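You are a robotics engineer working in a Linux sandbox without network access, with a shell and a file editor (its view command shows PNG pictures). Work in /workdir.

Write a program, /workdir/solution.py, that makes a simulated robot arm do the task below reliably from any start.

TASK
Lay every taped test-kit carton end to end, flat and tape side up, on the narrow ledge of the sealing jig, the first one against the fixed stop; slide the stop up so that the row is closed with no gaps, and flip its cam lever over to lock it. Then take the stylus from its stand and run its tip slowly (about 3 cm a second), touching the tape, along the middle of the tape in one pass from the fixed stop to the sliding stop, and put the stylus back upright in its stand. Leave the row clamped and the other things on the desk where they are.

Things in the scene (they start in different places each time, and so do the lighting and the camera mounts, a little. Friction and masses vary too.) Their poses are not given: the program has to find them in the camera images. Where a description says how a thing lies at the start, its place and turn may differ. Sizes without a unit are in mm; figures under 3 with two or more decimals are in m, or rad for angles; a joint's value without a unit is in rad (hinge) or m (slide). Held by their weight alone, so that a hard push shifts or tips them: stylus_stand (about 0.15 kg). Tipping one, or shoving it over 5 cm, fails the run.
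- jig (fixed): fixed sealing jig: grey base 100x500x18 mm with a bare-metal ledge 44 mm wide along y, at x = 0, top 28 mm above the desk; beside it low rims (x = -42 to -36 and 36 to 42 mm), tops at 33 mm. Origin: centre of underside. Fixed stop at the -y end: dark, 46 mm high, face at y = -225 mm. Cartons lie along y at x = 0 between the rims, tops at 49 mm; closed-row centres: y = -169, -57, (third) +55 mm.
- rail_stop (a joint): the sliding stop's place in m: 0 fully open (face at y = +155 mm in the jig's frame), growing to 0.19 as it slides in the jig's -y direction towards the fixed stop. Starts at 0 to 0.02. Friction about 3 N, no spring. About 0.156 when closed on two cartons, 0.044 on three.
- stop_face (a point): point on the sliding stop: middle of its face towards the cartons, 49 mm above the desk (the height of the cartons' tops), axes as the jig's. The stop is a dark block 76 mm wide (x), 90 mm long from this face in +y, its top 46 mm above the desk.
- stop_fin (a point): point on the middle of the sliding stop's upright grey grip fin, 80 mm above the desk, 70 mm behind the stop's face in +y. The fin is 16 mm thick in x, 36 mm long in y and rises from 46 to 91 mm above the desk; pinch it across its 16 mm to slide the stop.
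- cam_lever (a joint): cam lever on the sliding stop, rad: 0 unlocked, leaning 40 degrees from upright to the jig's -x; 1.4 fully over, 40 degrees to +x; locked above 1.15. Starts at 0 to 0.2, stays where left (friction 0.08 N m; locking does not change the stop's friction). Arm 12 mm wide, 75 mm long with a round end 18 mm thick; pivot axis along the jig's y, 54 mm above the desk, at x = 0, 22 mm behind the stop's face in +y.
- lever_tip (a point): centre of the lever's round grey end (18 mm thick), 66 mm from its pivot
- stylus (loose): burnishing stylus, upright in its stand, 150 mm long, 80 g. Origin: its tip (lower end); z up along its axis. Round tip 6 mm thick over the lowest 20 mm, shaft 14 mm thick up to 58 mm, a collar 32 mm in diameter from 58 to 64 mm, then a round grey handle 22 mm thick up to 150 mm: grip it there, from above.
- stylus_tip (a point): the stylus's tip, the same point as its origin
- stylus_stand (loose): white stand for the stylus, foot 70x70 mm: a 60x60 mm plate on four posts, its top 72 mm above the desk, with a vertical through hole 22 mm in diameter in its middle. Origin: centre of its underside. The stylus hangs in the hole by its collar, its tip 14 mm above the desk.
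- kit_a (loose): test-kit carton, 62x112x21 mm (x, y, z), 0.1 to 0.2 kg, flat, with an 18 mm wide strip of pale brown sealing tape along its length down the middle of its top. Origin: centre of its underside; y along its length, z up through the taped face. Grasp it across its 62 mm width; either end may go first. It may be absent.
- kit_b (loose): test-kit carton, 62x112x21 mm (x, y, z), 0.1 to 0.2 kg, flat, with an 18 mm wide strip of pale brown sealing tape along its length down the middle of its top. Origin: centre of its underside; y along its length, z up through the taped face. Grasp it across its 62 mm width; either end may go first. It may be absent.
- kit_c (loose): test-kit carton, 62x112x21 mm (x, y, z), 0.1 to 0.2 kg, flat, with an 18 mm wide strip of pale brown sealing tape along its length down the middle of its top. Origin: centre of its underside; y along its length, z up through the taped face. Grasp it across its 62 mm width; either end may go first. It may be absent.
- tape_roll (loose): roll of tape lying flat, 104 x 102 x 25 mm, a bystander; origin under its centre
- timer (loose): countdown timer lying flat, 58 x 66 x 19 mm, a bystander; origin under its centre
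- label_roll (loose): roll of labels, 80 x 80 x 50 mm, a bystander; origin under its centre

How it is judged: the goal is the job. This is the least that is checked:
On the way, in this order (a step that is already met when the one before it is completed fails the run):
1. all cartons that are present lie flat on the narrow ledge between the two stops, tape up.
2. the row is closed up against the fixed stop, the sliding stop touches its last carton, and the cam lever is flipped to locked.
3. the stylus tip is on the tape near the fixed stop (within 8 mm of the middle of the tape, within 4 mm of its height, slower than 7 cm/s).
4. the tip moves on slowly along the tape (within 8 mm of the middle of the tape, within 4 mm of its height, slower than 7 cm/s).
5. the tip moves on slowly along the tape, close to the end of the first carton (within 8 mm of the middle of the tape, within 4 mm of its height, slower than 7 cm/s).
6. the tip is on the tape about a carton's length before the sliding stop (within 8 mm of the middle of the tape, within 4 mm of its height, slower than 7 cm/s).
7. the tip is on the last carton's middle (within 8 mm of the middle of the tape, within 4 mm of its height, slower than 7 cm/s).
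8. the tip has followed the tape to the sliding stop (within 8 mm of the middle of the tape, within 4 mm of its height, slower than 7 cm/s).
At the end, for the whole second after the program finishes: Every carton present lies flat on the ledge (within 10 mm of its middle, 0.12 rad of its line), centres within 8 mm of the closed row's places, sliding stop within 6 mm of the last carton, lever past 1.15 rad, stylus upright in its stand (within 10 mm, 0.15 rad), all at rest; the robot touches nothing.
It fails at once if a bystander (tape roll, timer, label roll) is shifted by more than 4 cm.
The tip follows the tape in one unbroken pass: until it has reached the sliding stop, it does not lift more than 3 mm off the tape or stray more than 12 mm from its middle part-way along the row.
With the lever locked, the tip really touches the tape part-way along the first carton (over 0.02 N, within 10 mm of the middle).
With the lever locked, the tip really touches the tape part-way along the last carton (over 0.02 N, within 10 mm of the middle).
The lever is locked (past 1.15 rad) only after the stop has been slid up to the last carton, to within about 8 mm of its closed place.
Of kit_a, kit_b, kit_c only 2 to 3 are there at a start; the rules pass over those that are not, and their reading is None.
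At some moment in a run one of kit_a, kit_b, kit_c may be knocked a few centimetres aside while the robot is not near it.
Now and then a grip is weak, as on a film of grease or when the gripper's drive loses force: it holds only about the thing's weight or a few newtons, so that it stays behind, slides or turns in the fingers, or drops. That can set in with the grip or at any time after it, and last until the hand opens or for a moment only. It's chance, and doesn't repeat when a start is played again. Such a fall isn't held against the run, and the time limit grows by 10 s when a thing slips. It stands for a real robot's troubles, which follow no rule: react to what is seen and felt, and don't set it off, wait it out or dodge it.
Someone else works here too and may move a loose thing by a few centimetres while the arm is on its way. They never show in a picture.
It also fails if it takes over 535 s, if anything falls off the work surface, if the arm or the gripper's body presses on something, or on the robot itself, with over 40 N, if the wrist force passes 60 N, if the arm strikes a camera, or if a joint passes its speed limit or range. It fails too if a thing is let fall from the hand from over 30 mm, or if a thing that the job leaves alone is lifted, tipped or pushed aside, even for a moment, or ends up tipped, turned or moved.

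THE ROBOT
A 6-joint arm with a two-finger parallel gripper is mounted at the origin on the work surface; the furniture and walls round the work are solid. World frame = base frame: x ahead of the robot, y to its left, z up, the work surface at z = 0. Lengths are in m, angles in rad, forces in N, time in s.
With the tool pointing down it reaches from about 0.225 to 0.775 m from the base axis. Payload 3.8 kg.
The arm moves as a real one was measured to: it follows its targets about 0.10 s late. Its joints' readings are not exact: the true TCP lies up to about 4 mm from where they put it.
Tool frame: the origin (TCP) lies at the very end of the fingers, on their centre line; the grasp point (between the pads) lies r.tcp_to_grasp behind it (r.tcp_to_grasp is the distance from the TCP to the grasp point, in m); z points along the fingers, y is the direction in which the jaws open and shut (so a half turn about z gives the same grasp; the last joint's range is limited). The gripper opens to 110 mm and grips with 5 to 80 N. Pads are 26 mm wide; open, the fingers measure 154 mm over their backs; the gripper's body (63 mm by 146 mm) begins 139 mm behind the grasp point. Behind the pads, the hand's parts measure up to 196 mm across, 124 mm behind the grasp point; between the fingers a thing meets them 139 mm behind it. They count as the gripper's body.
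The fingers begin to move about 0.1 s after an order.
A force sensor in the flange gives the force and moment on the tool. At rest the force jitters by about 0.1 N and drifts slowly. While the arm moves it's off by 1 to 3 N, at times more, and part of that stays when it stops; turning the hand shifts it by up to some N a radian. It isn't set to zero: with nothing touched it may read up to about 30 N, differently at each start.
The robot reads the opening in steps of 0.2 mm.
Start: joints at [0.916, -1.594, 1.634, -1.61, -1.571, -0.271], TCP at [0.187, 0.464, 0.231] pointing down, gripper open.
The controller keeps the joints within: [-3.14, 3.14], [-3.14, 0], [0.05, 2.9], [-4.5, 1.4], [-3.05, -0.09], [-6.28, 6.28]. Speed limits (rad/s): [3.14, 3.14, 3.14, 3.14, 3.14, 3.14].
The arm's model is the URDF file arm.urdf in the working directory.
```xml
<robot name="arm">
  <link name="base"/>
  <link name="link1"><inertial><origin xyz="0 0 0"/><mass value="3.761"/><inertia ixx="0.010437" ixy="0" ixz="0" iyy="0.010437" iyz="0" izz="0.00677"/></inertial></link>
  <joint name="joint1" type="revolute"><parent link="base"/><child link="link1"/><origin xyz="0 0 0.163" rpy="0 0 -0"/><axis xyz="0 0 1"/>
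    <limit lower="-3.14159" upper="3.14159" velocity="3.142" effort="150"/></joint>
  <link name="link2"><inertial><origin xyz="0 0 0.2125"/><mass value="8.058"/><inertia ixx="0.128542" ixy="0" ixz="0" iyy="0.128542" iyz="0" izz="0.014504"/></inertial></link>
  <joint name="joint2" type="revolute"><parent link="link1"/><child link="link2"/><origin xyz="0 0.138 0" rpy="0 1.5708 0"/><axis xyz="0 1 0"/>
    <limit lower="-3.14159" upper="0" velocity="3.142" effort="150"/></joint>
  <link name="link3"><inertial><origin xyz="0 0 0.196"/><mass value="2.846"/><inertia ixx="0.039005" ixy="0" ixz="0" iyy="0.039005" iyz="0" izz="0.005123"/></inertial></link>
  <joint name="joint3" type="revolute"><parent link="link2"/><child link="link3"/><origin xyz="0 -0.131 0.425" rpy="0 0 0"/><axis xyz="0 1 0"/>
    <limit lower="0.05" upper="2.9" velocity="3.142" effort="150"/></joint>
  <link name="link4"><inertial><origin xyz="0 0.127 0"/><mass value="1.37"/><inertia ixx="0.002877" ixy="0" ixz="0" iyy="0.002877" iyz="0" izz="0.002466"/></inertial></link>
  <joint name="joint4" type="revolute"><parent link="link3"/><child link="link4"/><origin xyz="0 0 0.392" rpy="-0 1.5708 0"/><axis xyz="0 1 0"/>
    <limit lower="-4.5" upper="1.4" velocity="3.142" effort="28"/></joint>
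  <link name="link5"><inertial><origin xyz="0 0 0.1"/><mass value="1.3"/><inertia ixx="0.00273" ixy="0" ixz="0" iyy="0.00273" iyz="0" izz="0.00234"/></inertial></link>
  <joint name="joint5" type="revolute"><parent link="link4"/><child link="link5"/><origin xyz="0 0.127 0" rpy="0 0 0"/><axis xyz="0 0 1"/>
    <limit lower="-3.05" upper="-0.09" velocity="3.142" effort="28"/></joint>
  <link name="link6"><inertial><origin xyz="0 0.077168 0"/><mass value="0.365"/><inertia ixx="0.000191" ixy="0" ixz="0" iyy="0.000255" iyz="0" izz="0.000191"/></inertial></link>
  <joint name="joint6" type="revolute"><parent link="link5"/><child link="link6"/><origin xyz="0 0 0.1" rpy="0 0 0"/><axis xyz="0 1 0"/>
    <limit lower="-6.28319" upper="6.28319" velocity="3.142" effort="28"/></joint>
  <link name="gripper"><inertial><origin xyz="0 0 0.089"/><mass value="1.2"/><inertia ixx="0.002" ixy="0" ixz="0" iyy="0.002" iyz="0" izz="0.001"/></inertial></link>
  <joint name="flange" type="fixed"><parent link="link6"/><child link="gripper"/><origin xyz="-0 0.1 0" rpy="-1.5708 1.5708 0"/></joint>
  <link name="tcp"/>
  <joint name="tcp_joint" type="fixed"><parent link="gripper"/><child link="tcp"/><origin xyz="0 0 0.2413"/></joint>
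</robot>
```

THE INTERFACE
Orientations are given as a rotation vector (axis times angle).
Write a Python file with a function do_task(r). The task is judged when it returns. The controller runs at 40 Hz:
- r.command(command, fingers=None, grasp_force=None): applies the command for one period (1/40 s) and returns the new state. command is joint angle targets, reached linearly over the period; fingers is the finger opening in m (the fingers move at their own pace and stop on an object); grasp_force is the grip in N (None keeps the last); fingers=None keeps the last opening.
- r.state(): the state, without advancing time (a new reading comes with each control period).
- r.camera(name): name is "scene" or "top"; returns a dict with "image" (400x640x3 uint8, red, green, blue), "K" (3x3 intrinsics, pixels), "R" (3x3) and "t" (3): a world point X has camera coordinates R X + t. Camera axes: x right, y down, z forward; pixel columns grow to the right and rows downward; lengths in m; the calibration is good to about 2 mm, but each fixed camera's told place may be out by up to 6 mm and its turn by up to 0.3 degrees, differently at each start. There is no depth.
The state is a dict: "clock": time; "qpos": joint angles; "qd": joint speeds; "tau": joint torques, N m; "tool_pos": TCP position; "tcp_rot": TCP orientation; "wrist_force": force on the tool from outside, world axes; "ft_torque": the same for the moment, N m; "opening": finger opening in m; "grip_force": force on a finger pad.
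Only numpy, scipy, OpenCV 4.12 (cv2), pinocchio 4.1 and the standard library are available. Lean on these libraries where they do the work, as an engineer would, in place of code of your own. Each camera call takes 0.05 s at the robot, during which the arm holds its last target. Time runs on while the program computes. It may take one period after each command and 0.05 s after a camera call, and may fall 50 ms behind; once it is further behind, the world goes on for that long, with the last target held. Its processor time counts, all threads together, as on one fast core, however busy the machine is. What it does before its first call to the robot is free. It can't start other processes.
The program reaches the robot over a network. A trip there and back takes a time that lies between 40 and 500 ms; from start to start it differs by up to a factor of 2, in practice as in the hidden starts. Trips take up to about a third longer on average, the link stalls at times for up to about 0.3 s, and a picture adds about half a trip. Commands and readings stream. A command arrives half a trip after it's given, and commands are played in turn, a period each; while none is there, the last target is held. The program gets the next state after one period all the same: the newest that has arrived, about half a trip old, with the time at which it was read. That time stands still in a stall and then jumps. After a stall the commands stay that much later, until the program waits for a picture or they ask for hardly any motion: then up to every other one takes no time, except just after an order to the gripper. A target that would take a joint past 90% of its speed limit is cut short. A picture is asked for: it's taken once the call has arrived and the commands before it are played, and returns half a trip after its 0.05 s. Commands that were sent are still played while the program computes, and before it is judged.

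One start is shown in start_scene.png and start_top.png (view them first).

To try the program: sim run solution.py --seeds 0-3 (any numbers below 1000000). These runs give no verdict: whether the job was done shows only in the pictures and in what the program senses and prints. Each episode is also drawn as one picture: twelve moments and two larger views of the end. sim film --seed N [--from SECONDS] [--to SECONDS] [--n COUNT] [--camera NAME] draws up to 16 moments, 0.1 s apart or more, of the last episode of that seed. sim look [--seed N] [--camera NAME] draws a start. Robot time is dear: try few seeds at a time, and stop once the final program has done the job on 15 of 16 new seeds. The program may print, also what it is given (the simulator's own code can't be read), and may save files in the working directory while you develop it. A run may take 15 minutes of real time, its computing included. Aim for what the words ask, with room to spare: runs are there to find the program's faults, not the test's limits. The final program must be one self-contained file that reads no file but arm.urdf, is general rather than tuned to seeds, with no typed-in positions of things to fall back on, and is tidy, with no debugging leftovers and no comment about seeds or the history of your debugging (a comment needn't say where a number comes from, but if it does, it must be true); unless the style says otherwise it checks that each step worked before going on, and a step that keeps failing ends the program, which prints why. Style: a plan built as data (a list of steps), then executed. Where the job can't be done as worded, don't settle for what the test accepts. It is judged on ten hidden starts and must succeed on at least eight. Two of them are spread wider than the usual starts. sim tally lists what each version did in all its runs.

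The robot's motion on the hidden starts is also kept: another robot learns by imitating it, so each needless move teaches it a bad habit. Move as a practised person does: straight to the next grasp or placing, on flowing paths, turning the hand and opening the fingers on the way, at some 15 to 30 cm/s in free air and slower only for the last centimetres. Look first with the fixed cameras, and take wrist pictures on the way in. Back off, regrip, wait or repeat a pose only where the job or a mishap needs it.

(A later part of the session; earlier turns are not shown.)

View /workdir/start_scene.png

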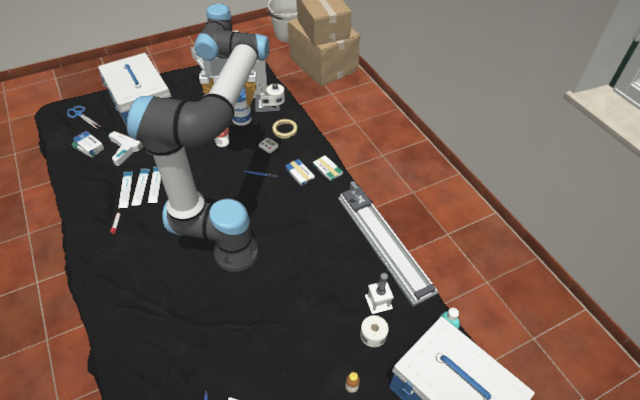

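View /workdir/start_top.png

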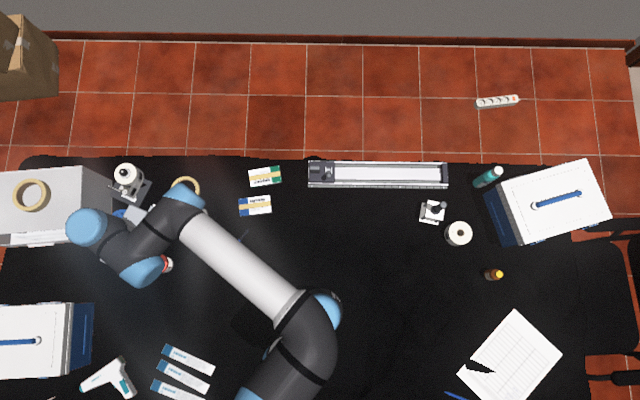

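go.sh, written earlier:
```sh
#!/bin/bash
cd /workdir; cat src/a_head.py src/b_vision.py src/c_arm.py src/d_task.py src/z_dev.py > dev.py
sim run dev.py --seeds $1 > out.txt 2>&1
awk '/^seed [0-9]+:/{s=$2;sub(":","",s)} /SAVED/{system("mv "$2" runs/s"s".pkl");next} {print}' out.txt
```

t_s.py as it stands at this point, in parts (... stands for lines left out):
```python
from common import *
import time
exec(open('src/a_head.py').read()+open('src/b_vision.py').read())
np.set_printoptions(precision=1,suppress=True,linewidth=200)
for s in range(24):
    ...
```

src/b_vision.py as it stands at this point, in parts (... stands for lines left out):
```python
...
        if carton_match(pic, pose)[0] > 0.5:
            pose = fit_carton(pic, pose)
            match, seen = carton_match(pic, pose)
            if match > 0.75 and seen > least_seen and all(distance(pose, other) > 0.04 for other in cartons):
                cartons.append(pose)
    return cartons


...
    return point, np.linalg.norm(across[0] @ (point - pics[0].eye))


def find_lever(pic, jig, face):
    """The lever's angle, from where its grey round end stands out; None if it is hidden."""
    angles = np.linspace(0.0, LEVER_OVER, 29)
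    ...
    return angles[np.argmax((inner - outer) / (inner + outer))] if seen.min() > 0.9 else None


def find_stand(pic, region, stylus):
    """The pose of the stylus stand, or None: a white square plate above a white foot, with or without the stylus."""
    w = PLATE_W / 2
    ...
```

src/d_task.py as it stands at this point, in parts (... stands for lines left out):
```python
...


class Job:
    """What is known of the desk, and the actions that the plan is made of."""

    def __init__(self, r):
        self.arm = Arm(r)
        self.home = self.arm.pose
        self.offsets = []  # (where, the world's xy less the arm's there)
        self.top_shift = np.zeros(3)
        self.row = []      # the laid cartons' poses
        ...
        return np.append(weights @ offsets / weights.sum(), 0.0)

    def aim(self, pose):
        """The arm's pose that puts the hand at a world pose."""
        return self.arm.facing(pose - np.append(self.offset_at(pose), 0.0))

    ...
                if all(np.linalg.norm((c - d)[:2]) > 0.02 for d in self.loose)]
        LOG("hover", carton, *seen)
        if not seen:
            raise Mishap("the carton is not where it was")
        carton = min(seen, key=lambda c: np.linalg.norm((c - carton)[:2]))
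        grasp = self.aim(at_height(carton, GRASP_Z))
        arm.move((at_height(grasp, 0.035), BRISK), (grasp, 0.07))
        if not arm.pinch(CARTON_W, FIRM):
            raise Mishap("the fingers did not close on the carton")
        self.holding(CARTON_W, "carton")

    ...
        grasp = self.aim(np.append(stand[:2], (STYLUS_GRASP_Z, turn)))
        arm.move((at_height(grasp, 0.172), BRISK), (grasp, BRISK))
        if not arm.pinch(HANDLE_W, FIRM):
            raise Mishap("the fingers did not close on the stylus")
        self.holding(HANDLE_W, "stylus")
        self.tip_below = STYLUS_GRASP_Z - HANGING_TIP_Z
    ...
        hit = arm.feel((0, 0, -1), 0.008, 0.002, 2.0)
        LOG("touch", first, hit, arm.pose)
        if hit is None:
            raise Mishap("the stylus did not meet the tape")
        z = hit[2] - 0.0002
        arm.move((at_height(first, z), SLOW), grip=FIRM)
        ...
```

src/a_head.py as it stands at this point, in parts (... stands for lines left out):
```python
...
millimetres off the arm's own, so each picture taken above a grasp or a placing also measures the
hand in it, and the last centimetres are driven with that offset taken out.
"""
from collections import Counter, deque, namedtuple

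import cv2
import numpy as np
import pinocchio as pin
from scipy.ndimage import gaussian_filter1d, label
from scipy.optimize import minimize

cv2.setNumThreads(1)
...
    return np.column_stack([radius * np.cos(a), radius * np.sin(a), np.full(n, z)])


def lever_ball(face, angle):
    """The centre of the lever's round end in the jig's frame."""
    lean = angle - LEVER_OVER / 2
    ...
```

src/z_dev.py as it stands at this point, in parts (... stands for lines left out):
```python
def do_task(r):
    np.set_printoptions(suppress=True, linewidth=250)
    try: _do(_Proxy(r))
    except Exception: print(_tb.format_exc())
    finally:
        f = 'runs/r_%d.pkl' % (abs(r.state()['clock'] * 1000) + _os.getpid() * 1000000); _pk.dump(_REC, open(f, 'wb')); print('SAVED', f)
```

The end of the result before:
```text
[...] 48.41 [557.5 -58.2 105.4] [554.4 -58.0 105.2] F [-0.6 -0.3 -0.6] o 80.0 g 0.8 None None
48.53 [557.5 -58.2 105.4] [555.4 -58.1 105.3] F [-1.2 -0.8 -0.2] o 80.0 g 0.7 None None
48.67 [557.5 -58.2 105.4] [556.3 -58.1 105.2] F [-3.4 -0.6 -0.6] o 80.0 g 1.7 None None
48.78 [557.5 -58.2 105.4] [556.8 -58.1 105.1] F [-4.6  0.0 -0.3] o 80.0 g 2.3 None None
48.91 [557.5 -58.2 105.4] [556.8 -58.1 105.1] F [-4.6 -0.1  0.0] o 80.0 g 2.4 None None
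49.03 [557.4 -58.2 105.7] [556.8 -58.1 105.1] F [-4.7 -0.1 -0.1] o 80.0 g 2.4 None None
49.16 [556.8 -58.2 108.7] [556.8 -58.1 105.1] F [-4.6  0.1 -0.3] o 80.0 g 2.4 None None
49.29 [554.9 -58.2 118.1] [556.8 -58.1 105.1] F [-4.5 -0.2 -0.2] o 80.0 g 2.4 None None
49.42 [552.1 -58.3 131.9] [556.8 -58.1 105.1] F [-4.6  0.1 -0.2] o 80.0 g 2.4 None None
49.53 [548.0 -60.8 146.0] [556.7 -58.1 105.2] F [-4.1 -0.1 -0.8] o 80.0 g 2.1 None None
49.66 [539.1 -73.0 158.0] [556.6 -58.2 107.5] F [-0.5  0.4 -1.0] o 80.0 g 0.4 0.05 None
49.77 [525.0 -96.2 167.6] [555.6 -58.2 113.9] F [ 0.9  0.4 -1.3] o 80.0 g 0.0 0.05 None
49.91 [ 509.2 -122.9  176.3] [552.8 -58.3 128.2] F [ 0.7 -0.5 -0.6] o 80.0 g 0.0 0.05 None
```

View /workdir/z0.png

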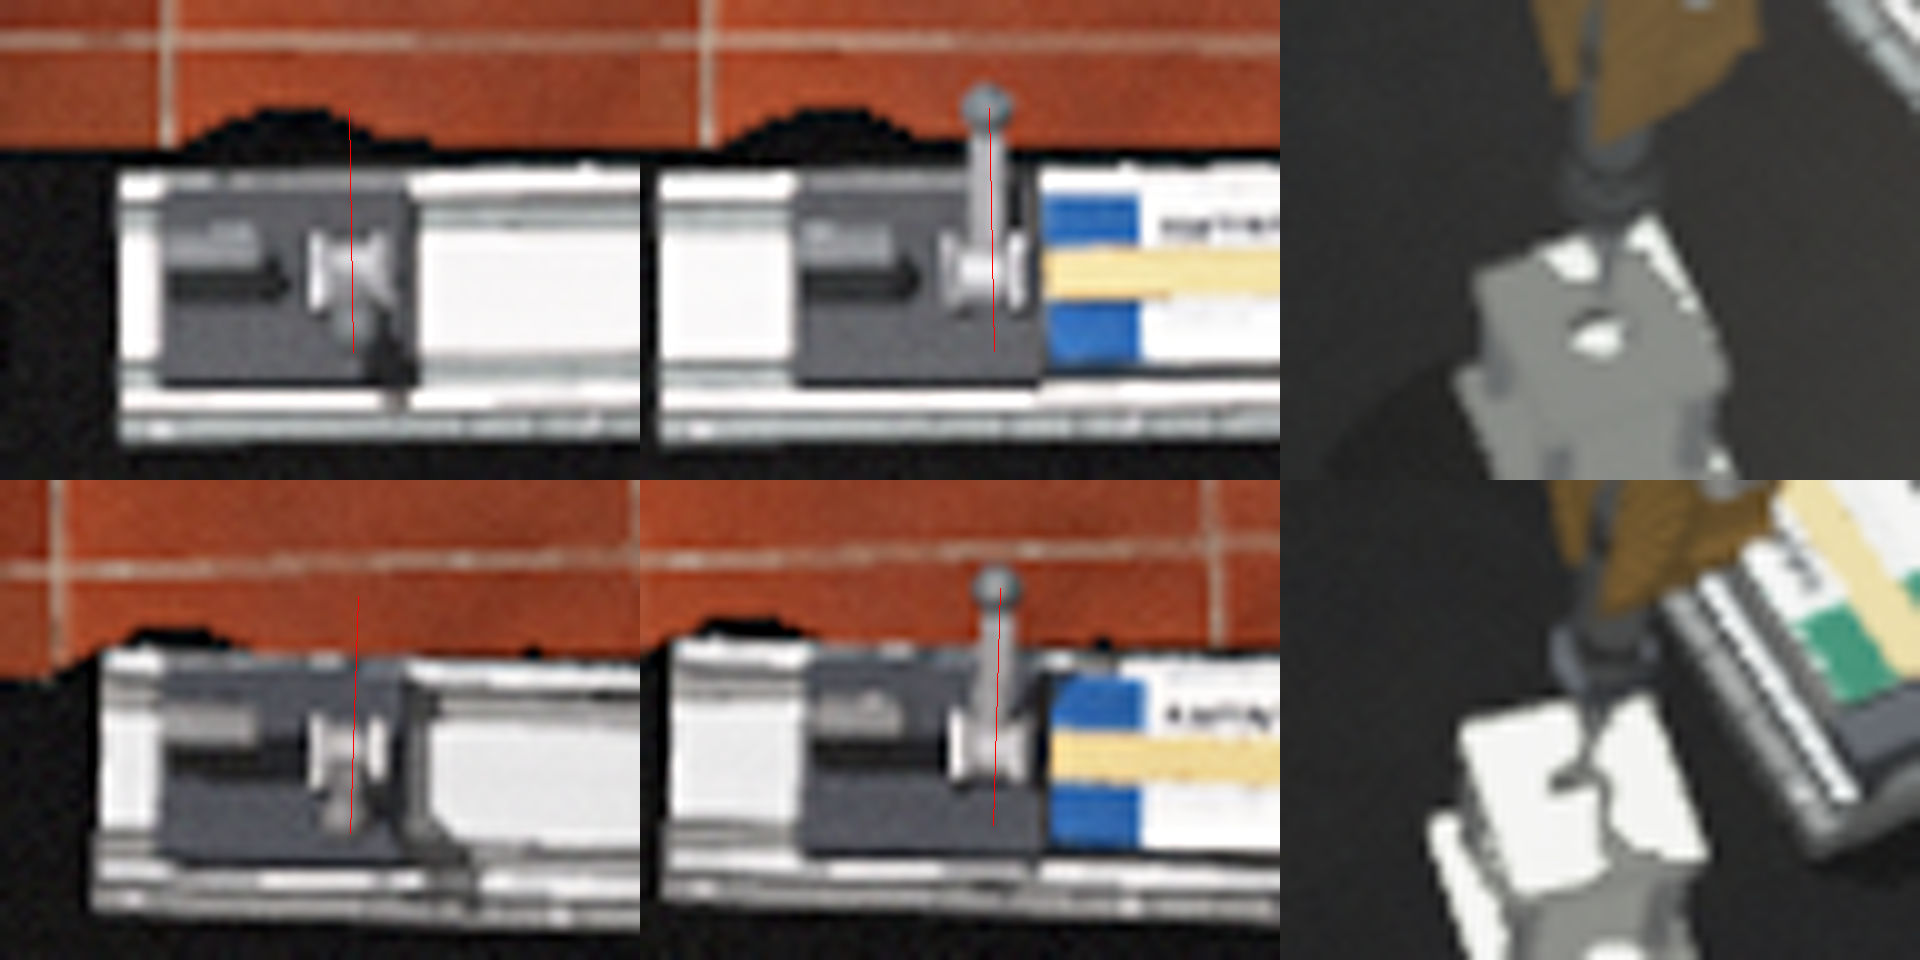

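```bash
cd /workdir; python - <<'E'
s=open('src/b_vision.py').read()
a=s.index('def find_lever');b=s.index('def find_stand')
s=s[:a]+'''def lever_is_over(pic, jig, face):
    """Whether the lever's grey end stands out beyond the jig's far side; None if that place is hidden."""
    ball = lever_ball(face, (LEVER_LOCKED + LEVER_OVER) / 2)
    (on, seen), (beside, _) = (pic.share(pic.grey, place(jig, ball + grid([-0.002, 0.002], ys, [0])))
                               for ys in ([-0.002, 0.002], [-0.018, 0.018]))
    LOG("ball", float(on) / 1e3, float(beside) / 1e3)
    return on > beside + 20 if seen > 0.9 else None


'''+s[b:]
open('src/b_vision.py','w').write(s)
E
cat > src/d_task.py <<'E'
# ---------------------------------------------------------------------------------------------
# The job

GRASP_Z = 0.009          # fingertips above a carton's underside: clear of the rims when it is set down
CARRY_Z = 0.062          # a carried carton's underside: just above a laid row
ROW_GAP = 0.007          # a carton is lowered this far behind the row, then slid up to it
CARTON_OPENING = 0.078
LEVER_OPENING = 0.080
STYLUS_OPENING = 0.050
STYLUS_GRASP_Z = 0.120
FIRM, LIGHT = 30.0, 9.0  # N: to carry, and to let a thing slide in the fingers when it meets something
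STROKE_SPEED, STROKE_FORCE = 0.03, 3.5


class Job:
    """What is known of the desk, and the actions that the plan is made of."""

    def __init__(self, r):
        self.arm = Arm(r)
        self.lookout = self.arm.pose
        self.offsets = []   # (where, the world's xy less the arm's there)
        self.top_shift = np.zeros(3)
        self.cells = grid(np.arange(*DESK[:2], 0.004), np.arange(*DESK[2:], 0.004), [0.0])
        self.cluttered = np.zeros(len(self.cells), bool)
        self.jig = self.face = self.stand = None
        self.count = 0      # of the cartons
        self.row = np.zeros((0, 2))  # the laid cartons' centres in the jig's frame
        self.loose = []     # the other cartons' poses
        self.vacated = []   # the desk poses that cartons were taken from
        self.held = None    # "carton" or "stylus"
        self.in_hand = 0.0  # the held carton's centre along the hand's y
        self.lost = False   # a carton is not where it was thought to be
        self.must_park = False
        self.tip_below = None  # the held stylus's tip below the fingertips
        self.stand_grasp = None
        self.closed = self.locked = self.stroked = self.done = False

    # -- frames and pictures

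    def offset_at(self, point):
        if not self.offsets:
            return np.zeros(3)
        where, offsets = map(np.array, zip(*self.offsets))
        weights = 1 / (np.linalg.norm(where - point[:2], axis=1) + 0.01) ** 3
        return np.append(weights @ offsets / weights.sum(), 0.0)

    def aim(self, pose):
        """The arm's pose that puts the hand at a world pose."""
        return self.arm.facing(pose - np.append(self.offset_at(pose), 0.0))

    def on_jig(self, x, y, z, yaw=0.0):
        """The arm's pose for a place in the jig's frame."""
        return self.aim(offset(self.jig, x, y, z, yaw))

    def in_jig(self, pose):
        return local(self.jig, pose[:3])

    def look(self, name="scene"):
        shot, state = self.arm.picture(name)
        shift = self.top_shift if name == "top" else np.zeros(3)
        return Picture(shot, state, shift, self.offset_at(state["tool_pos"]))

    def sight_hand(self):
        """Take a picture, and note where the empty fingers are in it."""
        pic = self.look()
        miss = find_fingers(pic)
        if miss is not None:
            here = pic.hand[:2] + miss[:2]
            self.offsets.append((here, here - self.arm.state["tool_pos"][:2]))
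        LOG("fingers", pic.hand, self.offsets[-1][1] if miss is not None else None)
        return pic

    def note_clutter(self, pic):
        """Mark the desk cells on which something other than a loose carton stands."""
        clear = pic.clear.copy()
        for carton in self.loose:
            pic.paint(clear, place(carton, grid([-0.032, 0.032], [-0.057, 0.057], [0, CARTON_H])), 0, margin=1)
        levels = self.cells + np.array([[[0, 0, 0.003]], [[0, 0, 0.017]]])
        seen = pic.sample(clear, levels) > 0.9
        filled = pic.sample(np.maximum(pic.bright, pic.tape), levels) > 0.5
        self.cluttered[(seen & filled).all(0)] = True
        self.cluttered[(seen & ~filled).any(0)] = False

    def note_row(self, pic):
        row = find_row(pic, self.jig, len(self.row))
        LOG("row", None if row is None else row.ravel())
        if row is None:
            self.lost = True
            raise Mishap("a carton does not lie flat on the ledge")
        self.row = row

    @property
    def row_end(self):
        return self.row[-1, 1] + CARTON_L / 2 if len(self.row) else FIXED_FACE

    @property
    def closed_end(self):
        return FIXED_FACE + CARTON_L * len(self.row)

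    def near_jig(self, carton, margin=0.0):
        outline = np.vstack([np.linspace(a, b, 8) for a, b in rectangle(CARTON_W, CARTON_L, 0.0)])
        return (np.abs(local(self.jig, place(carton, outline))[:, :2]) < np.add((0.05, 0.25), margin)).all(1).any()

    def survey(self):
        """Find everything with both cameras, before the arm moves."""
        scene, shot = self.look(), self.arm.picture("top")
        self.jig = find_jig(scene)
        self.top_shift = (self.jig - find_jig(Picture(*shot)))[:3]
        top = Picture(*shot, self.top_shift)
        self.face = find_stop(top, self.jig, OPEN_FACE - 0.02)
        self.stand = find_stand(scene, DESK, stylus=True)
        if self.stand is None:
            self.stand = find_stand(top, DESK, stylus=True)
        self.loose = merge(find_cartons(scene, DESK), find_cartons(top, DESK))
        LOG("survey", self.jig, self.face, self.stand, *self.loose)
        if self.face is None or self.stand is None or not self.loose:
            raise Mishap("the sliding stop, the stylus stand or the cartons are not to be seen")
        self.count = len(self.loose)
        self.note_clutter(scene)
        self.note_clutter(top)

    def search(self):
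        """Find the cartons again; from the lookout, and in depth, unless they are plain to see on the desk."""
        arm = self.arm
        arm.move((at_height(arm.pose, max(arm.pose[2], 0.075)), BRISK), fingers=CARTON_OPENING)
        if not self.count_cartons([self.look()]):
            arm.move((via(arm.pose, 0.2), FAST), (arm.facing(self.lookout), FAST))
            if not self.count_cartons([self.look(), self.look("top")]):
                raise Mishap("a carton is not to be seen, tape up, anywhere on the desk")
        self.lost = False

    def count_cartons(self, pics):
        """Take stock of the row and the loose cartons; whether all are accounted for."""
        self.row = next(row for row in (find_row(pics[-1], self.jig, n) for n in range(self.count, -1, -1))
                        if row is not None and all(carton_match(pics[-1], offset(self.jig, *c, LEDGE_Z))[1] > 0.5 for c in row))
        found = []
        for pic in pics:
            for centre in self.row:
                pic.paint(pic.tape, place(offset(self.jig, *centre), grid([-0.015, 0.015], [-0.056, 0.056], [ROW_Z])), 0)
            found.append(find_cartons(pic, DESK, least_seen=0.6))
        raised = []
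        if len(pics) > 1:
            for pair in product(*found):
                carton = carton_in_depth(pics, pair)
                if carton is not None and carton[2] > 0.007:
                    raised.append(carton)
                    found = [[c for c in cartons if c is not seen] for cartons, seen in zip(found, pair)]
        self.loose = raised + [c for c in merge(*found) if not self.near_jig(c, -0.003)]
        LOG("count", self.row.ravel(), *self.loose)
        if len(pics) == 1 and any(overlap(a, b) for a, b in combinations(self.loose, 2)):
            return False
        self.note_clutter(pics[-1])
        return len(self.row) + len(self.loose) >= self.count

    # -- the cartons

    def best_grasp(self, carton):
        """The hand's pose on a carton, as near its middle as the things round it allow, and the room left."""
        things = [self.cells[self.cluttered]]
        things += [place(other, grid(np.linspace(-0.031, 0.031, 12), np.linspace(-0.056, 0.056, 20), [0]))
                   for other in self.loose if other is not carton and other[2] >= carton[2] - 0.01]
        x, y, _ = local(carton, np.vstack(things)).T
        beyond = np.abs(x) > CARTON_W / 2
        options = []
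        for along in (0.0, 0.012, -0.012, 0.024, -0.024):
            gaps = np.maximum(np.abs(x) - CARTON_OPENING / 2 - 0.006, np.abs(y - along) - 0.013)[beyond]
            options.append((offset(carton, y=along, z=GRASP_Z), gaps.min(initial=0.004)))
        return max(options, key=lambda option: option[1])

    def track_cartons(self, pic, carton):
        """Bring the poses of the cartons on the desk up to date; the given one's new pose, or None."""
        seen = [c for c in find_cartons(pic, around(carton, 0.2), count=5, least_seen=0.4) if not self.near_jig(c, -0.01)]
        gaps = np.array([[distance(old, new) for new in seen] for old in self.loose]).reshape(len(self.loose), -1)
        found = None
        for i, j in zip(*linear_sum_assignment(np.minimum(gaps, 0.08))):
            if gaps[i, j] < 0.08 and self.loose[i][2] == 0:
                found = seen[j] if self.loose[i] is carton else found
                self.loose[i] = seen[j]
        return found

    def travel_legs(self, hover):
        """An arc for the empty hand to a pose above a carton, over the clamp if that lies between."""
        arm = self.arm
        start, end = self.in_jig(arm.pose), self.in_jig(hover)
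        legs = [(via(arm.pose, 0.072), BRISK)] if arm.pose[2] < 0.06 else []
        if start[1] < self.face < end[1] and start[0] > -0.1:
            legs += [(via(self.on_jig(0.1 * end[0], max(start[1], self.face - 0.025), 0.142)), FAST),
                     (via(self.on_jig(0.45 * end[0], self.face + 0.1, 0.135)), FAST)]
        elif arm.pose[2] > 0.15:
            legs.append((via(0.35 * arm.pose + 0.65 * hover, 0.17), FAST))
        return legs + [(hover, FAST)]

    def pick_carton(self):
        arm = self.arm
        carton = min(self.loose, key=lambda c: (-c[2], self.best_grasp(c)[1] < 0.002, self.in_jig(c)[1]))
        on_desk = carton[2] == 0
        hover = self.aim(offset(carton, z=0.065))
        if distance(hover, arm.pose) > 0.03 or arm.pose[2] < 0.06:
            arm.move(*self.travel_legs(hover), fingers=CARTON_OPENING)
        pic = self.sight_hand()
        if on_desk:
            self.note_row(pic)
            seen = self.track_cartons(pic, carton)
            LOG("hover", carton, seen)
            if seen is None and carton_match(pic, carton)[1] > 0.4:
                self.lost = True
                raise Mishap("the carton is not where it was")
            carton = carton if seen is None else seen
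            self.note_clutter(pic)
        target, room = self.best_grasp(carton) if on_desk else (offset(carton, z=GRASP_Z), -1.0)
        grasp = self.aim(target)
        LOG("grasp", local(carton, target[:3]), float(room))
        above = at_height(grasp, grasp[2] + 0.028)
        if room > -0.004:
            arm.move((above, BRISK), (grasp, 0.07))
        else:
            hit = arm.feel((above, BRISK), (grasp, 0.003), threshold=4.0)
            if hit is not None:
                arm.move((at_height(hit, hit[2] + 0.001), SLOW))
        self.loose = [c for c in self.loose if c is not carton]
        if not arm.pinch(CARTON_W, FIRM):
            arm.release(CARTON_OPENING)
            self.lost = True
            raise Mishap("the fingers did not close on the carton")
        self.held, self.in_hand = "carton", local(np.append(target[:3], grasp[3]), carton[:3])[1]
        self.must_park = not on_desk
        if on_desk:
            self.vacated.append(carton)

    def hand_for(self, carton, z):
        """The arm's pose that holds the carried carton at a world pose, its underside at height z."""
        return offset(self.aim(at_height(carton, z + GRASP_Z)), y=-self.in_hand)

    def round_the_clamp(self, start, end, z):
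        """Legs that carry a carton low past the clamp, on the desk's side, between two poses."""
        start, end = self.in_jig(start), self.in_jig(end)
        (near, far), side = sorted((start, end), key=lambda p: p[1]), -0.118
        points = []
        if near[0] > -0.1 and near[1] < self.face:
            points.append((-0.025, max(near[1], self.face - 0.085)))
        if near[1] < self.face - 0.03 < far[1]:
            points.append((side, self.face - 0.03))
        if near[1] < self.face + 0.11 < far[1]:
            share = 0.14 / (far[1] - self.face + 0.03)
            points.append((min(side, side + share * (far[0] - side)), self.face + 0.11))
        points = points if start[1] < end[1] else points[::-1]
        return [(via(self.on_jig(x, y, z)), FAST) for x, y in points]

    def check_carton_held(self):
        if self.arm.empty:
            self.held, self.lost = None, True
            raise Mishap("the carton slipped from the fingers")

    def lay_carton(self):
        arm = self.arm
        z = CARRY_Z + GRASP_Z

        def behind_row():
            return offset(self.jig, y=self.row_end + ROW_GAP + CARTON_L / 2)

        hover = self.hand_for(behind_row(), CARRY_Z)
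        lift = [(at_height(arm.pose, z - 0.018), BRISK)] if arm.pose[2] < z - 0.02 else []
        if not arm.move(*lift, *self.round_the_clamp(arm.pose, hover, z), (hover, FAST), until=arm.slipping):
            self.check_carton_held()
            self.must_park = self.in_jig(arm.pose)[1] > self.face - 0.05
            if self.must_park:
                raise Mishap("the grip on the carton has gone weak")
            arm.move((hover, BRISK))
        pic = self.look()
        self.check_carton_held()
        expected = offset(at_height(pic.hand, CARRY_Z), y=self.in_hand * np.cos(pic.hand[3] - arm.pose[3]))
        carton = fit_carton(pic, expected, 0.012)
        LOG("held", expected, carton - expected, np.array(carton_match(pic, carton)), arm.weak)
        self.must_park = True
        if carton_match(pic, carton)[0] < 0.75 or abs(half_turn(carton[3] - expected[3])) > 0.08:
            raise Mishap("the carton has turned in the fingers")
        self.note_row(pic)
        if self.row_end + ROW_GAP + CARTON_L > self.face - 0.003:
            self.loose.append(offset(self.jig, *self.row[-1], LEDGE_Z))
            self.row = self.row[:-1]
            raise Mishap("the row has been knocked apart and leaves no room")
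        self.must_park = False
        self.offsets.append((pic.hand[:2], (carton - expected + pic.hand)[:2] - arm.state["tool_pos"][:2]))
        down = at_height(arm.pose + behind_row() - carton, LEDGE_Z + GRASP_Z + 0.0007)
        down[3] = hover[3]
        centre = self.closed_end + CARTON_L / 2
        home = down + offset(self.jig, y=centre - 0.0005) - behind_row()
        arm.move((at_height(down, ROW_Z + GRASP_Z + 0.003), BRISK), (at_height(down, down[2] + 0.008), 0.07),
                 (down, 0.025), (home, 0.02), grip=LIGHT)
        arm.release(CARTON_OPENING - 0.004)
        self.held, self.row = None, np.vstack([self.row, (0.0, centre)])

    def park_carton(self):
        """Set the held carton down where one was taken from, to be gripped afresh."""
        arm = self.arm
        free = [p for p in self.vacated if not any(overlap(p, other) for other in self.loose)]
        if not free:
            raise Mishap("there is no free place to set the carton down")
        spot = free[-1]
        down = self.hand_for(spot, 0.0005)
        z = max(arm.pose[2] + 0.03, CARRY_Z + GRASP_Z) if distance(arm.pose, down) > 0.01 else arm.pose[2]
        legs = [(via(arm.pose, z), BRISK), *self.round_the_clamp(arm.pose, down, z), (at_height(down, z), FAST)]
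        arm.move(*legs, until=lambda: arm.empty)
        self.check_carton_held()
        arm.move((at_height(down, min(z, 0.025)), BRISK), (down, SLOW), grip=LIGHT)
        arm.release(CARTON_OPENING)
        self.held, self.must_park = None, False
        self.loose.append(spot)

    # -- the clamp

    def close_row(self):
        arm = self.arm
        z = FIN_TOP - 0.03
        hover = self.on_jig(0, self.face + FIN_BACK, FIN_TOP + 0.015)
        legs = [(hover, BRISK)]
        if abs(self.in_jig(arm.pose) - self.in_jig(hover))[:2].max() > 0.03:
            over = self.on_jig(0, np.clip(self.in_jig(arm.pose)[1], self.face - 0.03, self.face + 0.1), 0.142)
            legs = [(via(arm.pose, max(arm.pose[2], 0.075)), BRISK), (via(over), FAST), (via(hover, 0.14), FAST)] + legs
        arm.move(*legs, fingers=0.04, fingers_on=len(legs) // 2)
        self.note_row(self.sight_hand())
        if self.count < 3:
            self.loose = [c for c in find_cartons(self.look("top"), DESK) if not self.near_jig(c)]
            if self.loose:
                self.count += len(self.loose)
                raise Mishap("another carton has come into view")
        arm.move((self.on_jig(0, self.face + FIN_BACK, z), BRISK))
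        hit, start = None, arm.pose
        if arm.pinch(FIN_W, LIGHT + 4):
            legs = [(self.on_jig(0, self.closed_end + FIN_BACK + gap, z), speed)
                    for gap, speed in ((self.row_end - self.closed_end + 0.02, 0.1), (0.006, SLOW), (-0.014, 0.008))
                    if self.closed_end + gap < self.face]
            hit = arm.feel(*legs, threshold=6.0, until=arm.slipping)
        slid = distance(start, arm.pose)
        LOG("stop", self.on_jig(0, self.closed_end + FIN_BACK, z), hit, arm.pose, arm.weak)
        arm.release(LEVER_OPENING)
        if hit is None or distance(hit, self.on_jig(0, self.closed_end + FIN_BACK, z)) > 0.008:
            self.face = None
            raise Mishap(f"the stop was not felt to meet the row after {slid:.3f} m")
        self.face, self.closed = self.closed_end, True

    def find_stop_again(self):
        """Move the hand aside, so that the top camera sees the sliding stop."""
        arm = self.arm
        arm.move((via(arm.pose, 0.14), BRISK), (self.on_jig(-0.1, 0.4, 0.2), FAST))
        self.face = find_stop(self.look("top"), self.jig, self.closed_end)
        LOG("face", self.face)
        if self.face is None:
            raise Mishap("the sliding stop is not to be seen")

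    def flip_lever(self, lock):
        """Sweep the lever's round end over with the inside of a finger, until its end stop is felt."""
        arm, side = self.arm, 1 if lock else -1

        def pushing(swept, ahead=0.0):
            x, y, z = lever_ball(self.face, swept if lock else LEVER_OVER - swept)
            return self.on_jig(x + side * (LEVER_OPENING / 2 - BALL_R + ahead), y, z - 0.008)

        start = pushing(0.0, -0.008)
        if arm.pose[2] < FIN_TOP:
            legs = [(self.on_jig(-side * 0.02, self.face + FIN_BACK - 0.012, start[2]), BRISK)]
        else:
            legs = [(via(arm.pose, max(arm.pose[2], 0.145)), BRISK), (at_height(start, 0.145), FAST)]
        legs += [(start, BRISK)] + [(pushing(swept), 0.08) for swept in np.linspace(0, 1.25, 9)]
        end = pushing(LEVER_OVER, 0.012)
        arm.hold(1, LEVER_OPENING, 5.0)
        hit = arm.feel(*legs, (end, 0.012), threshold=4.0)
        LOG("lever", pushing(LEVER_OVER), hit, arm.pose)
        if hit is None:
            raise Mishap("the lever was not felt to reach its end stop")
        self.locked = lock

    def check_clamp(self, pic):
        self.note_row(pic)
        face, over = find_stop(pic, self.jig, self.closed_end), lever_is_over(pic, self.jig, self.face)
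        LOG("clamp", face, self.closed_end, over)
        if face is not None and face > self.closed_end + 0.005:
            self.face, self.closed = face, False
            raise Mishap("the sliding stop stands off the row")
        if over is not None and not over:
            self.locked = False
            raise Mishap("the lever is not over")

    # -- the stylus

    def over_stand(self, z):
        return self.aim(np.append(self.stand[:2], (z, self.jig[3] + np.pi / 2)))

    def track_stand(self, pic, stylus):
        stand = find_stand(pic, around(self.stand, 0.1), stylus)
        LOG("stand", self.stand, stand)
        if stand is None:
            raise Mishap("the stylus stand is not to be seen")
        self.stand = stand

    def take_stylus(self):
        arm = self.arm
        hover = self.over_stand(HANGING_TIP_Z + STYLUS_L + 0.02)
        legs = [(hover, BRISK)]
        if distance(arm.pose, hover) > 0.03:
            back = place(self.jig, (-0.008, 0, 0.04)) - self.jig[:3]
            legs = [(arm.pose + np.append(back, 0.0), BRISK), (via(0.6 * arm.pose + 0.4 * hover, 0.2), FAST), (hover, FAST)]
        arm.move(*legs, fingers=STYLUS_OPENING, fingers_on=len(legs) // 2)
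        self.check_clamp(self.look("top"))
        self.track_stand(self.sight_hand(), stylus=True)
        grasp = self.over_stand(STYLUS_GRASP_Z)
        arm.move((at_height(grasp, hover[2] - 0.008), BRISK), (grasp, BRISK))
        if not arm.pinch(HANDLE_W, FIRM):
            arm.release(STYLUS_OPENING)
            raise Mishap("the fingers did not close on the stylus")
        self.held, self.tip_below, self.stand_grasp = "stylus", STYLUS_GRASP_Z - HANGING_TIP_Z, (grasp, self.stand)

    def check_stylus_held(self):
        if self.arm.empty:
            self.held = None
            raise Mishap("the stylus slipped from the fingers")

    def stroke(self):
        arm = self.arm
        z = ROW_Z + self.tip_below
        ys = np.concatenate([[FIXED_FACE + 0.007], self.row[:, 1], [self.face - 0.005]])
        xs = np.interp(ys, self.row[:, 1], self.row[:, 0])
        line = np.array([self.on_jig(x, y, z, np.pi / 2) for x, y in zip(xs, ys)])
        first = line[0]
        clear = PLATE_Z + STYLUS_L
        if not arm.move((at_height(arm.pose, clear + 0.004), BRISK + 0.04), (via(0.55 * arm.pose + 0.45 * first, clear), FAST),
                 (at_height(first, z + 0.02), FAST), until=arm.slipping):
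            raise SystemExit("stylus slipping in lift")
        self.look()
        hit = arm.feel((at_height(first, z + 0.0025), SLOW), (at_height(first, z - 0.005), 0.0025), threshold=2.0, grip=LIGHT + 3)
        LOG("touch", first, hit, arm.pose)
        if hit is None:
            raise Mishap("the stylus did not meet the tape")
        free = arm.force[2] - 2.0
        z = hit[2] - 0.0003
        arm.move((at_height(first, z), SLOW), grip=FIRM)
        along = np.append(0.0, np.cumsum(np.linalg.norm(np.diff(line[:, :2], axis=0), axis=1)))
        steps = np.concatenate([np.zeros(6), np.arange(0, along[-1], STROKE_SPEED * DT), np.full(6, along[-1])])
        for i, s in enumerate(gaussian_filter1d(steps, 2.0, mode="nearest")):
            if i > arm.lag and not arm.weak:
                z += np.clip(arm.force[2] - free - STROKE_FORCE, -4, 8) * 0.03e-3 / arm.lag
            arm.send(at_height([np.interp(s, along, column) for column in line.T], z))
        LOG("stroked", hit[2] * 1.0, float(z), arm.weak)
        self.tip_below += z - hit[2] + (hit[2] - first[2]) * 0
        self.stroked = True

    def return_stylus(self):
        arm = self.arm
        grasp, old_stand = self.stand_grasp

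        def over_hole(z):
            return arm.facing(at_height(grasp + np.append((self.stand - old_stand)[:2], (0, 0)), z))

        hover = over_hole(PLATE_Z + 0.015 + self.tip_below)
        if not arm.move((at_height(arm.pose, hover[2] - 0.015), BRISK), (via(0.7 * arm.pose + 0.3 * hover, hover[2] + 0.01), FAST), (hover, FAST), until=arm.slipping):
            raise SystemExit("stylus slipping in return")
        self.track_stand(self.look(), stylus=False)
        down = over_hole(HANGING_TIP_Z + self.tip_below + 0.0005)
        arm.move((at_height(down, hover[2] - 0.008), BRISK), (at_height(down, down[2] + 0.03), SLOW),
                 (at_height(down, down[2] + 0.008), 0.07), (down, 0.025), grip=LIGHT)
        arm.release(STYLUS_OPENING)
        self.held = None
        arm.move((at_height(down, 0.2), BRISK))

    def check_result(self):
        self.track_stand(self.look(), stylus=True)
        self.check_clamp(self.look("top"))
        self.done = True


# ---------------------------------------------------------------------------------------------
# The plan

Step = namedtuple("Step", "name action")
TRIES = 4


def make_plan(job):
    """The steps that lead from the job's present state to its end."""
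    if not job.count:
        return [Step("look over the desk", job.survey)]
    plan = []
    carrying = job.held == "carton"
    if carrying and job.must_park:
        plan.append(Step("set the carton down", job.park_carton))
        carrying = False
    if job.lost:
        return plan + [Step("find the cartons", job.search)]
    if job.face is None:
        plan.append(Step("find the sliding stop", job.find_stop_again))
    for k in range(len(job.row) + 1, job.count + 1):
        if not carrying:
            plan.append(Step(f"pick up carton {k}", job.pick_carton))
        plan.append(Step(f"lay carton {k}", job.lay_carton))
        carrying = False
    if job.locked and not job.closed:
        plan.append(Step("unlock the lever", partial(job.flip_lever, False)))
    if not job.closed:
        plan.append(Step("close the row", job.close_row))
    if not (job.closed and job.locked):
        plan.append(Step("lock the lever", partial(job.flip_lever, True)))
    if not job.stroked:
        if job.held != "stylus":
            plan.append(Step("take the stylus", job.take_stylus))
        plan.append(Step("stroke the tape", job.stroke))
    if not job.stroked or job.held == "stylus":
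        plan.append(Step("put the stylus back", job.return_stylus))
    return plan + [Step("check the result", job.check_result)]


def do_task(r):
    job = Job(r)
    failures = Counter()
    while not job.done:
        for step in make_plan(job):
            try:
                step.action()
            except Mishap as mishap:
                failures[step.name] += 1
                print(f"{job.arm.state['clock']:.1f} s, {step.name}: {mishap}")
                if failures[step.name] == TRIES:
                    print(f"Giving up: '{step.name}' has failed {TRIES} times.")
                    return
                break
    print("The row is clamped and burnished, and the stylus is back in its stand.")
E
python - <<'E'
s=open('src/a_head.py').read()
s=s.replace("namedtuple\n","namedtuple\nfrom functools import partial\nfrom itertools import combinations, product\n",1).replace("import minimize","import linear_sum_assignment, minimize")
s=s.replace('def lever_ball','''def overlap(a, b):
    """Whether two cartons' footprints overlap."""
    boxes = [((1000 * p[0], 1000 * p[1]), (1000 * CARTON_W - 4, 1000 * CARTON_L - 4), np.degrees(p[3])) for p in (a, b)]
    return cv2.rotatedRectangleIntersection(*boxes)[0] != cv2.INTERSECT_NONE


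def merge(*sightings):
    """The poses of several lists, each thing once."""
    things = []
    for pose in (pose for poses in sightings for pose in poses):
        if all(distance(pose, other) > 0.04 for other in things):
            things.append(pose)
    return things


def lever_ball''')
open('src/a_head.py','w').write(s)
s=open('src/b_vision.py').read()
s=s.replace('''seen > least_seen and all(distance(pose, other) > 0.04 for other in cartons):
                cartons.append(pose)
    return cartons''','''seen > least_seen:
                cartons.append(pose)
    return merge(cartons)''')
s=s.replace('def lever_is_over','''def carton_in_depth(pics, sightings):
    """The pose, height included, of a carton sighted in two pictures; None if they are not of one carton."""
    first, second = (tape_ends(pic, pose) for pic, pose in zip(pics, sightings))
    if (first[1] - first[0]) @ (second[1] - second[0]) < 0:
        second = second[::-1]
    (a, miss_a), (b, miss_b) = (triangulate(pics, points) for points in zip(first, second))
    x, y, z = (a + b) / 2
    if max(miss_a, miss_b) > 0.006 or abs(np.linalg.norm(b - a) - CARTON_L) > 0.015 or not 0.012 < z < 0.09:
        return None
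    return np.array([x, y, z - CARTON_H, np.arctan2(*(b - a)[1::-1]) + np.pi / 2])


def lever_is_over''')
open('src/b_vision.py','w').write(s)
E
sed -i 's/except Exception: print/except BaseException: print/' src/z_dev.py; ./go.sh 1-4
```

```text
seed 1: ran (3.21 s, 0.36 s of it while the program computed)
  peaks (forces smoothed over 0.04 s; joint_speed as a share of its limit): {'wrist_N': 0.03, 'joint_speed': 0.0}
  printed:
       0.6 survey [ 480.3 -145.9    0.    69.4] 143.0 [ 307.3 -352.5    0.   -53.2] [373.5 270.6   0.  866.7] [ 435.7  422.     0.  1768.3]
    Traceback (most recent call last):
      File "/workdir/dev.py", line 1156, in do_task
        try: _do(_Proxy(r))
             ~~~^^^^^^^^^^^
      File "/workdir/dev.py", line 1129, in do_task
        step.action()
        ~~~~~~~~~~~^^
      File "/workdir/dev.py", line 731, in survey
        self.note_clutter(scene)
        ~~~~~~~~~~~~~~~~~^^^^^^^
      File "/workdir/dev.py", line 691, in note_clutter
        seen = pic.sample(clear, levels) > 0.9
               ~~~~~~~~~~^^^^^^^^^^^^^^^
      File "/workdir/dev.py", line 188, in sample
        return self.read(layer, self.project(points))
               ~~~~~~~~~^^^^^^^^^^^^^^^^^^^^^^^^^^^^^
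      File "/workdir/dev.py", line 185, in read
        return cv2.remap(layer, flat, None, cv2.INTER_LINEAR).reshape(pixels.shape[:-1] + layer.shape[2:])
               ~~~~~~~~~^^^^^^^^^^^^^^^^^^^^^^^^^^^^^^^^^^^^^
    cv2.error: OpenCV(4.12.0) /io/opencv/modules/imgproc/src/imgwarp.cpp:1713: error: (-215:Assertion failed) dst.cols < SHRT_MAX && dst.rows < SHRT_MAX && src.cols < SHRT_MAX && src.rows < SHRT_MAX in function 'remap'
    
    
seed 2: ran (3.1 s, 0.36 s of it while the program computed)
  peaks (forces smoothed over 0.04 s; joint_speed as a share of its limit): {'wrist_N': 0.03, 'joint_speed': 0.0}
  printed:
       0.6 survey [ 471.  -179.1    0.   -66.4] 136.0 [ 326.7 -396.8    0.  1303.2] [ 426.2  176.1    0.  1376.5] [ 323.1  399.7    0.  2965.1] [438.3 332.7   0.  -41.1]
    Traceback (most recent call last):
      File "/workdir/dev.py", line 1156, in do_task
        try: _do(_Proxy(r))
             ~~~^^^^^^^^^^^
      File "/workdir/dev.py", line 1129, in do_task
        step.action()
        ~~~~~~~~~~~^^
      File "/workdir/dev.py", line 731, in survey
        self.note_clutter(scene)
        ~~~~~~~~~~~~~~~~~^^^^^^^
      File "/workdir/dev.py", line 691, in note_clutter
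        seen = pic.sample(clear, levels) > 0.9
               ~~~~~~~~~~^^^^^^^^^^^^^^^
      File "/workdir/dev.py", line 188, in sample
        return self.read(layer, self.project(points))
               ~~~~~~~~~^^^^^^^^^^^^^^^^^^^^^^^^^^^^^
      File "/workdir/dev.py", line 185, in read
        return cv2.remap(layer, flat, None, cv2.INTER_LINEAR).reshape(pixels.shape[:-1] + layer.shape[2:])
               ~~~~~~~~~^^^^^^^^^^^^^^^^^^^^^^^^^^^^^^^^^^^^^
    cv2.error: OpenCV(4.12.0) /io/opencv/modules/imgproc/src/imgwarp.cpp:1713: error: (-215:Assertion failed) dst.cols < SHRT_MAX && dst.rows < SHRT_MAX && src.cols < SHRT_MAX && src.rows < SHRT_MAX in function 'remap'
    
    
seed 3: ran (3.38 s, 0.35 s of it while the program computed)
  peaks (forces smoothed over 0.04 s; joint_speed as a share of its limit): {'wrist_N': 0.03, 'joint_speed': 0.0}
  printed:
       0.7 survey [ 469.4 -194.4    0.    16.5] 141.0 [ 341.2 -290.2    0.  1365.2] [ 375.3  272.9    0.  2496.4] [ 436.   168.6    0.  2394. ] [ 433.   382.7    0.  1486.9]
    Traceback (most recent call last):
      File "/workdir/dev.py", line 1156, in do_task
        try: _do(_Proxy(r))
             ~~~^^^^^^^^^^^
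      File "/workdir/dev.py", line 1129, in do_task
        step.action()
        ~~~~~~~~~~~^^
      File "/workdir/dev.py", line 731, in survey
        self.note_clutter(scene)
        ~~~~~~~~~~~~~~~~~^^^^^^^
      File "/workdir/dev.py", line 691, in note_clutter
        seen = pic.sample(clear, levels) > 0.9
               ~~~~~~~~~~^^^^^^^^^^^^^^^
      File "/workdir/dev.py", line 188, in sample
        return self.read(layer, self.project(points))
               ~~~~~~~~~^^^^^^^^^^^^^^^^^^^^^^^^^^^^^
      File "/workdir/dev.py", line 185, in read
        return cv2.remap(layer, flat, None, cv2.INTER_LINEAR).reshape(pixels.shape[:-1] + layer.shape[2:])
               ~~~~~~~~~^^^^^^^^^^^^^^^^^^^^^^^^^^^^^^^^^^^^^
    cv2.error: OpenCV(4.12.0) /io/opencv/modules/imgproc/src/imgwarp.cpp:1713: error: (-215:Assertion failed) dst.cols < SHRT_MAX && dst.rows < SHRT_MAX && src.cols < SHRT_MAX && src.rows < SHRT_MAX in function 'remap'
    
    
seed 4: ran (2.77 s, 0.33 s of it while the program computed)
  peaks (forces smoothed over 0.04 s; joint_speed as a share of its limit): {'wrist_N': 0.03, 'joint_speed': 0.0}
  printed:
       0.5 survey [ 477.9 -174.4    0.   -62.7] 146.0 [ 345.2 -321.7    0.  1376.1] [ 427.9  475.8    0.  2486.3] [ 369.   335.4    0.  2815.3] [ 433.   227.     0.  2669.7]
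    Traceback (most recent call last):
      File "/workdir/dev.py", line 1156, in do_task
        try: _do(_Proxy(r))
             ~~~^^^^^^^^^^^
      File "/workdir/dev.py", line 1129, in do_task
        step.action()
        ~~~~~~~~~~~^^
      File "/workdir/dev.py", line 731, in survey
        self.note_clutter(scene)
        ~~~~~~~~~~~~~~~~~^^^^^^^
      File "/workdir/dev.py", line 691, in note_clutter
        seen = pic.sample(clear, levels) > 0.9
               ~~~~~~~~~~^^^^^^^^^^^^^^^
      File "/workdir/dev.py", line 188, in sample
        return self.read(layer, self.project(points))
               ~~~~~~~~~^^^^^^^^^^^^^^^^^^^^^^^^^^^^^
      File "/workdir/dev.py", line 185, in read
        return cv2.remap(layer, flat, None, cv2.INTER_LINEAR).reshape(pixels.shape[:-1] + layer.shape[2:])
               ~~~~~~~~~^^^^^^^^^^^^^^^^^^^^^^^^^^^^^^^^^^^^^
    cv2.error: OpenCV(4.12.0) /io/opencv/modules/imgproc/src/imgwarp.cpp:1713: error: (-215:Assertion failed) dst.cols < SHRT_MAX && dst.rows < SHRT_MAX && src.cols < SHRT_MAX && src.rows < SHRT_MAX in function 'remap'
    
    
seed 1 drawn, picture: /workdir/pics/film_37_1.png
seed 2 drawn, picture: /workdir/pics/film_37_2.png
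seed 3 drawn, picture: /workdir/pics/film_37_3.png
seed 4 drawn, picture: /workdir/pics/film_37_4.png
4 run
```

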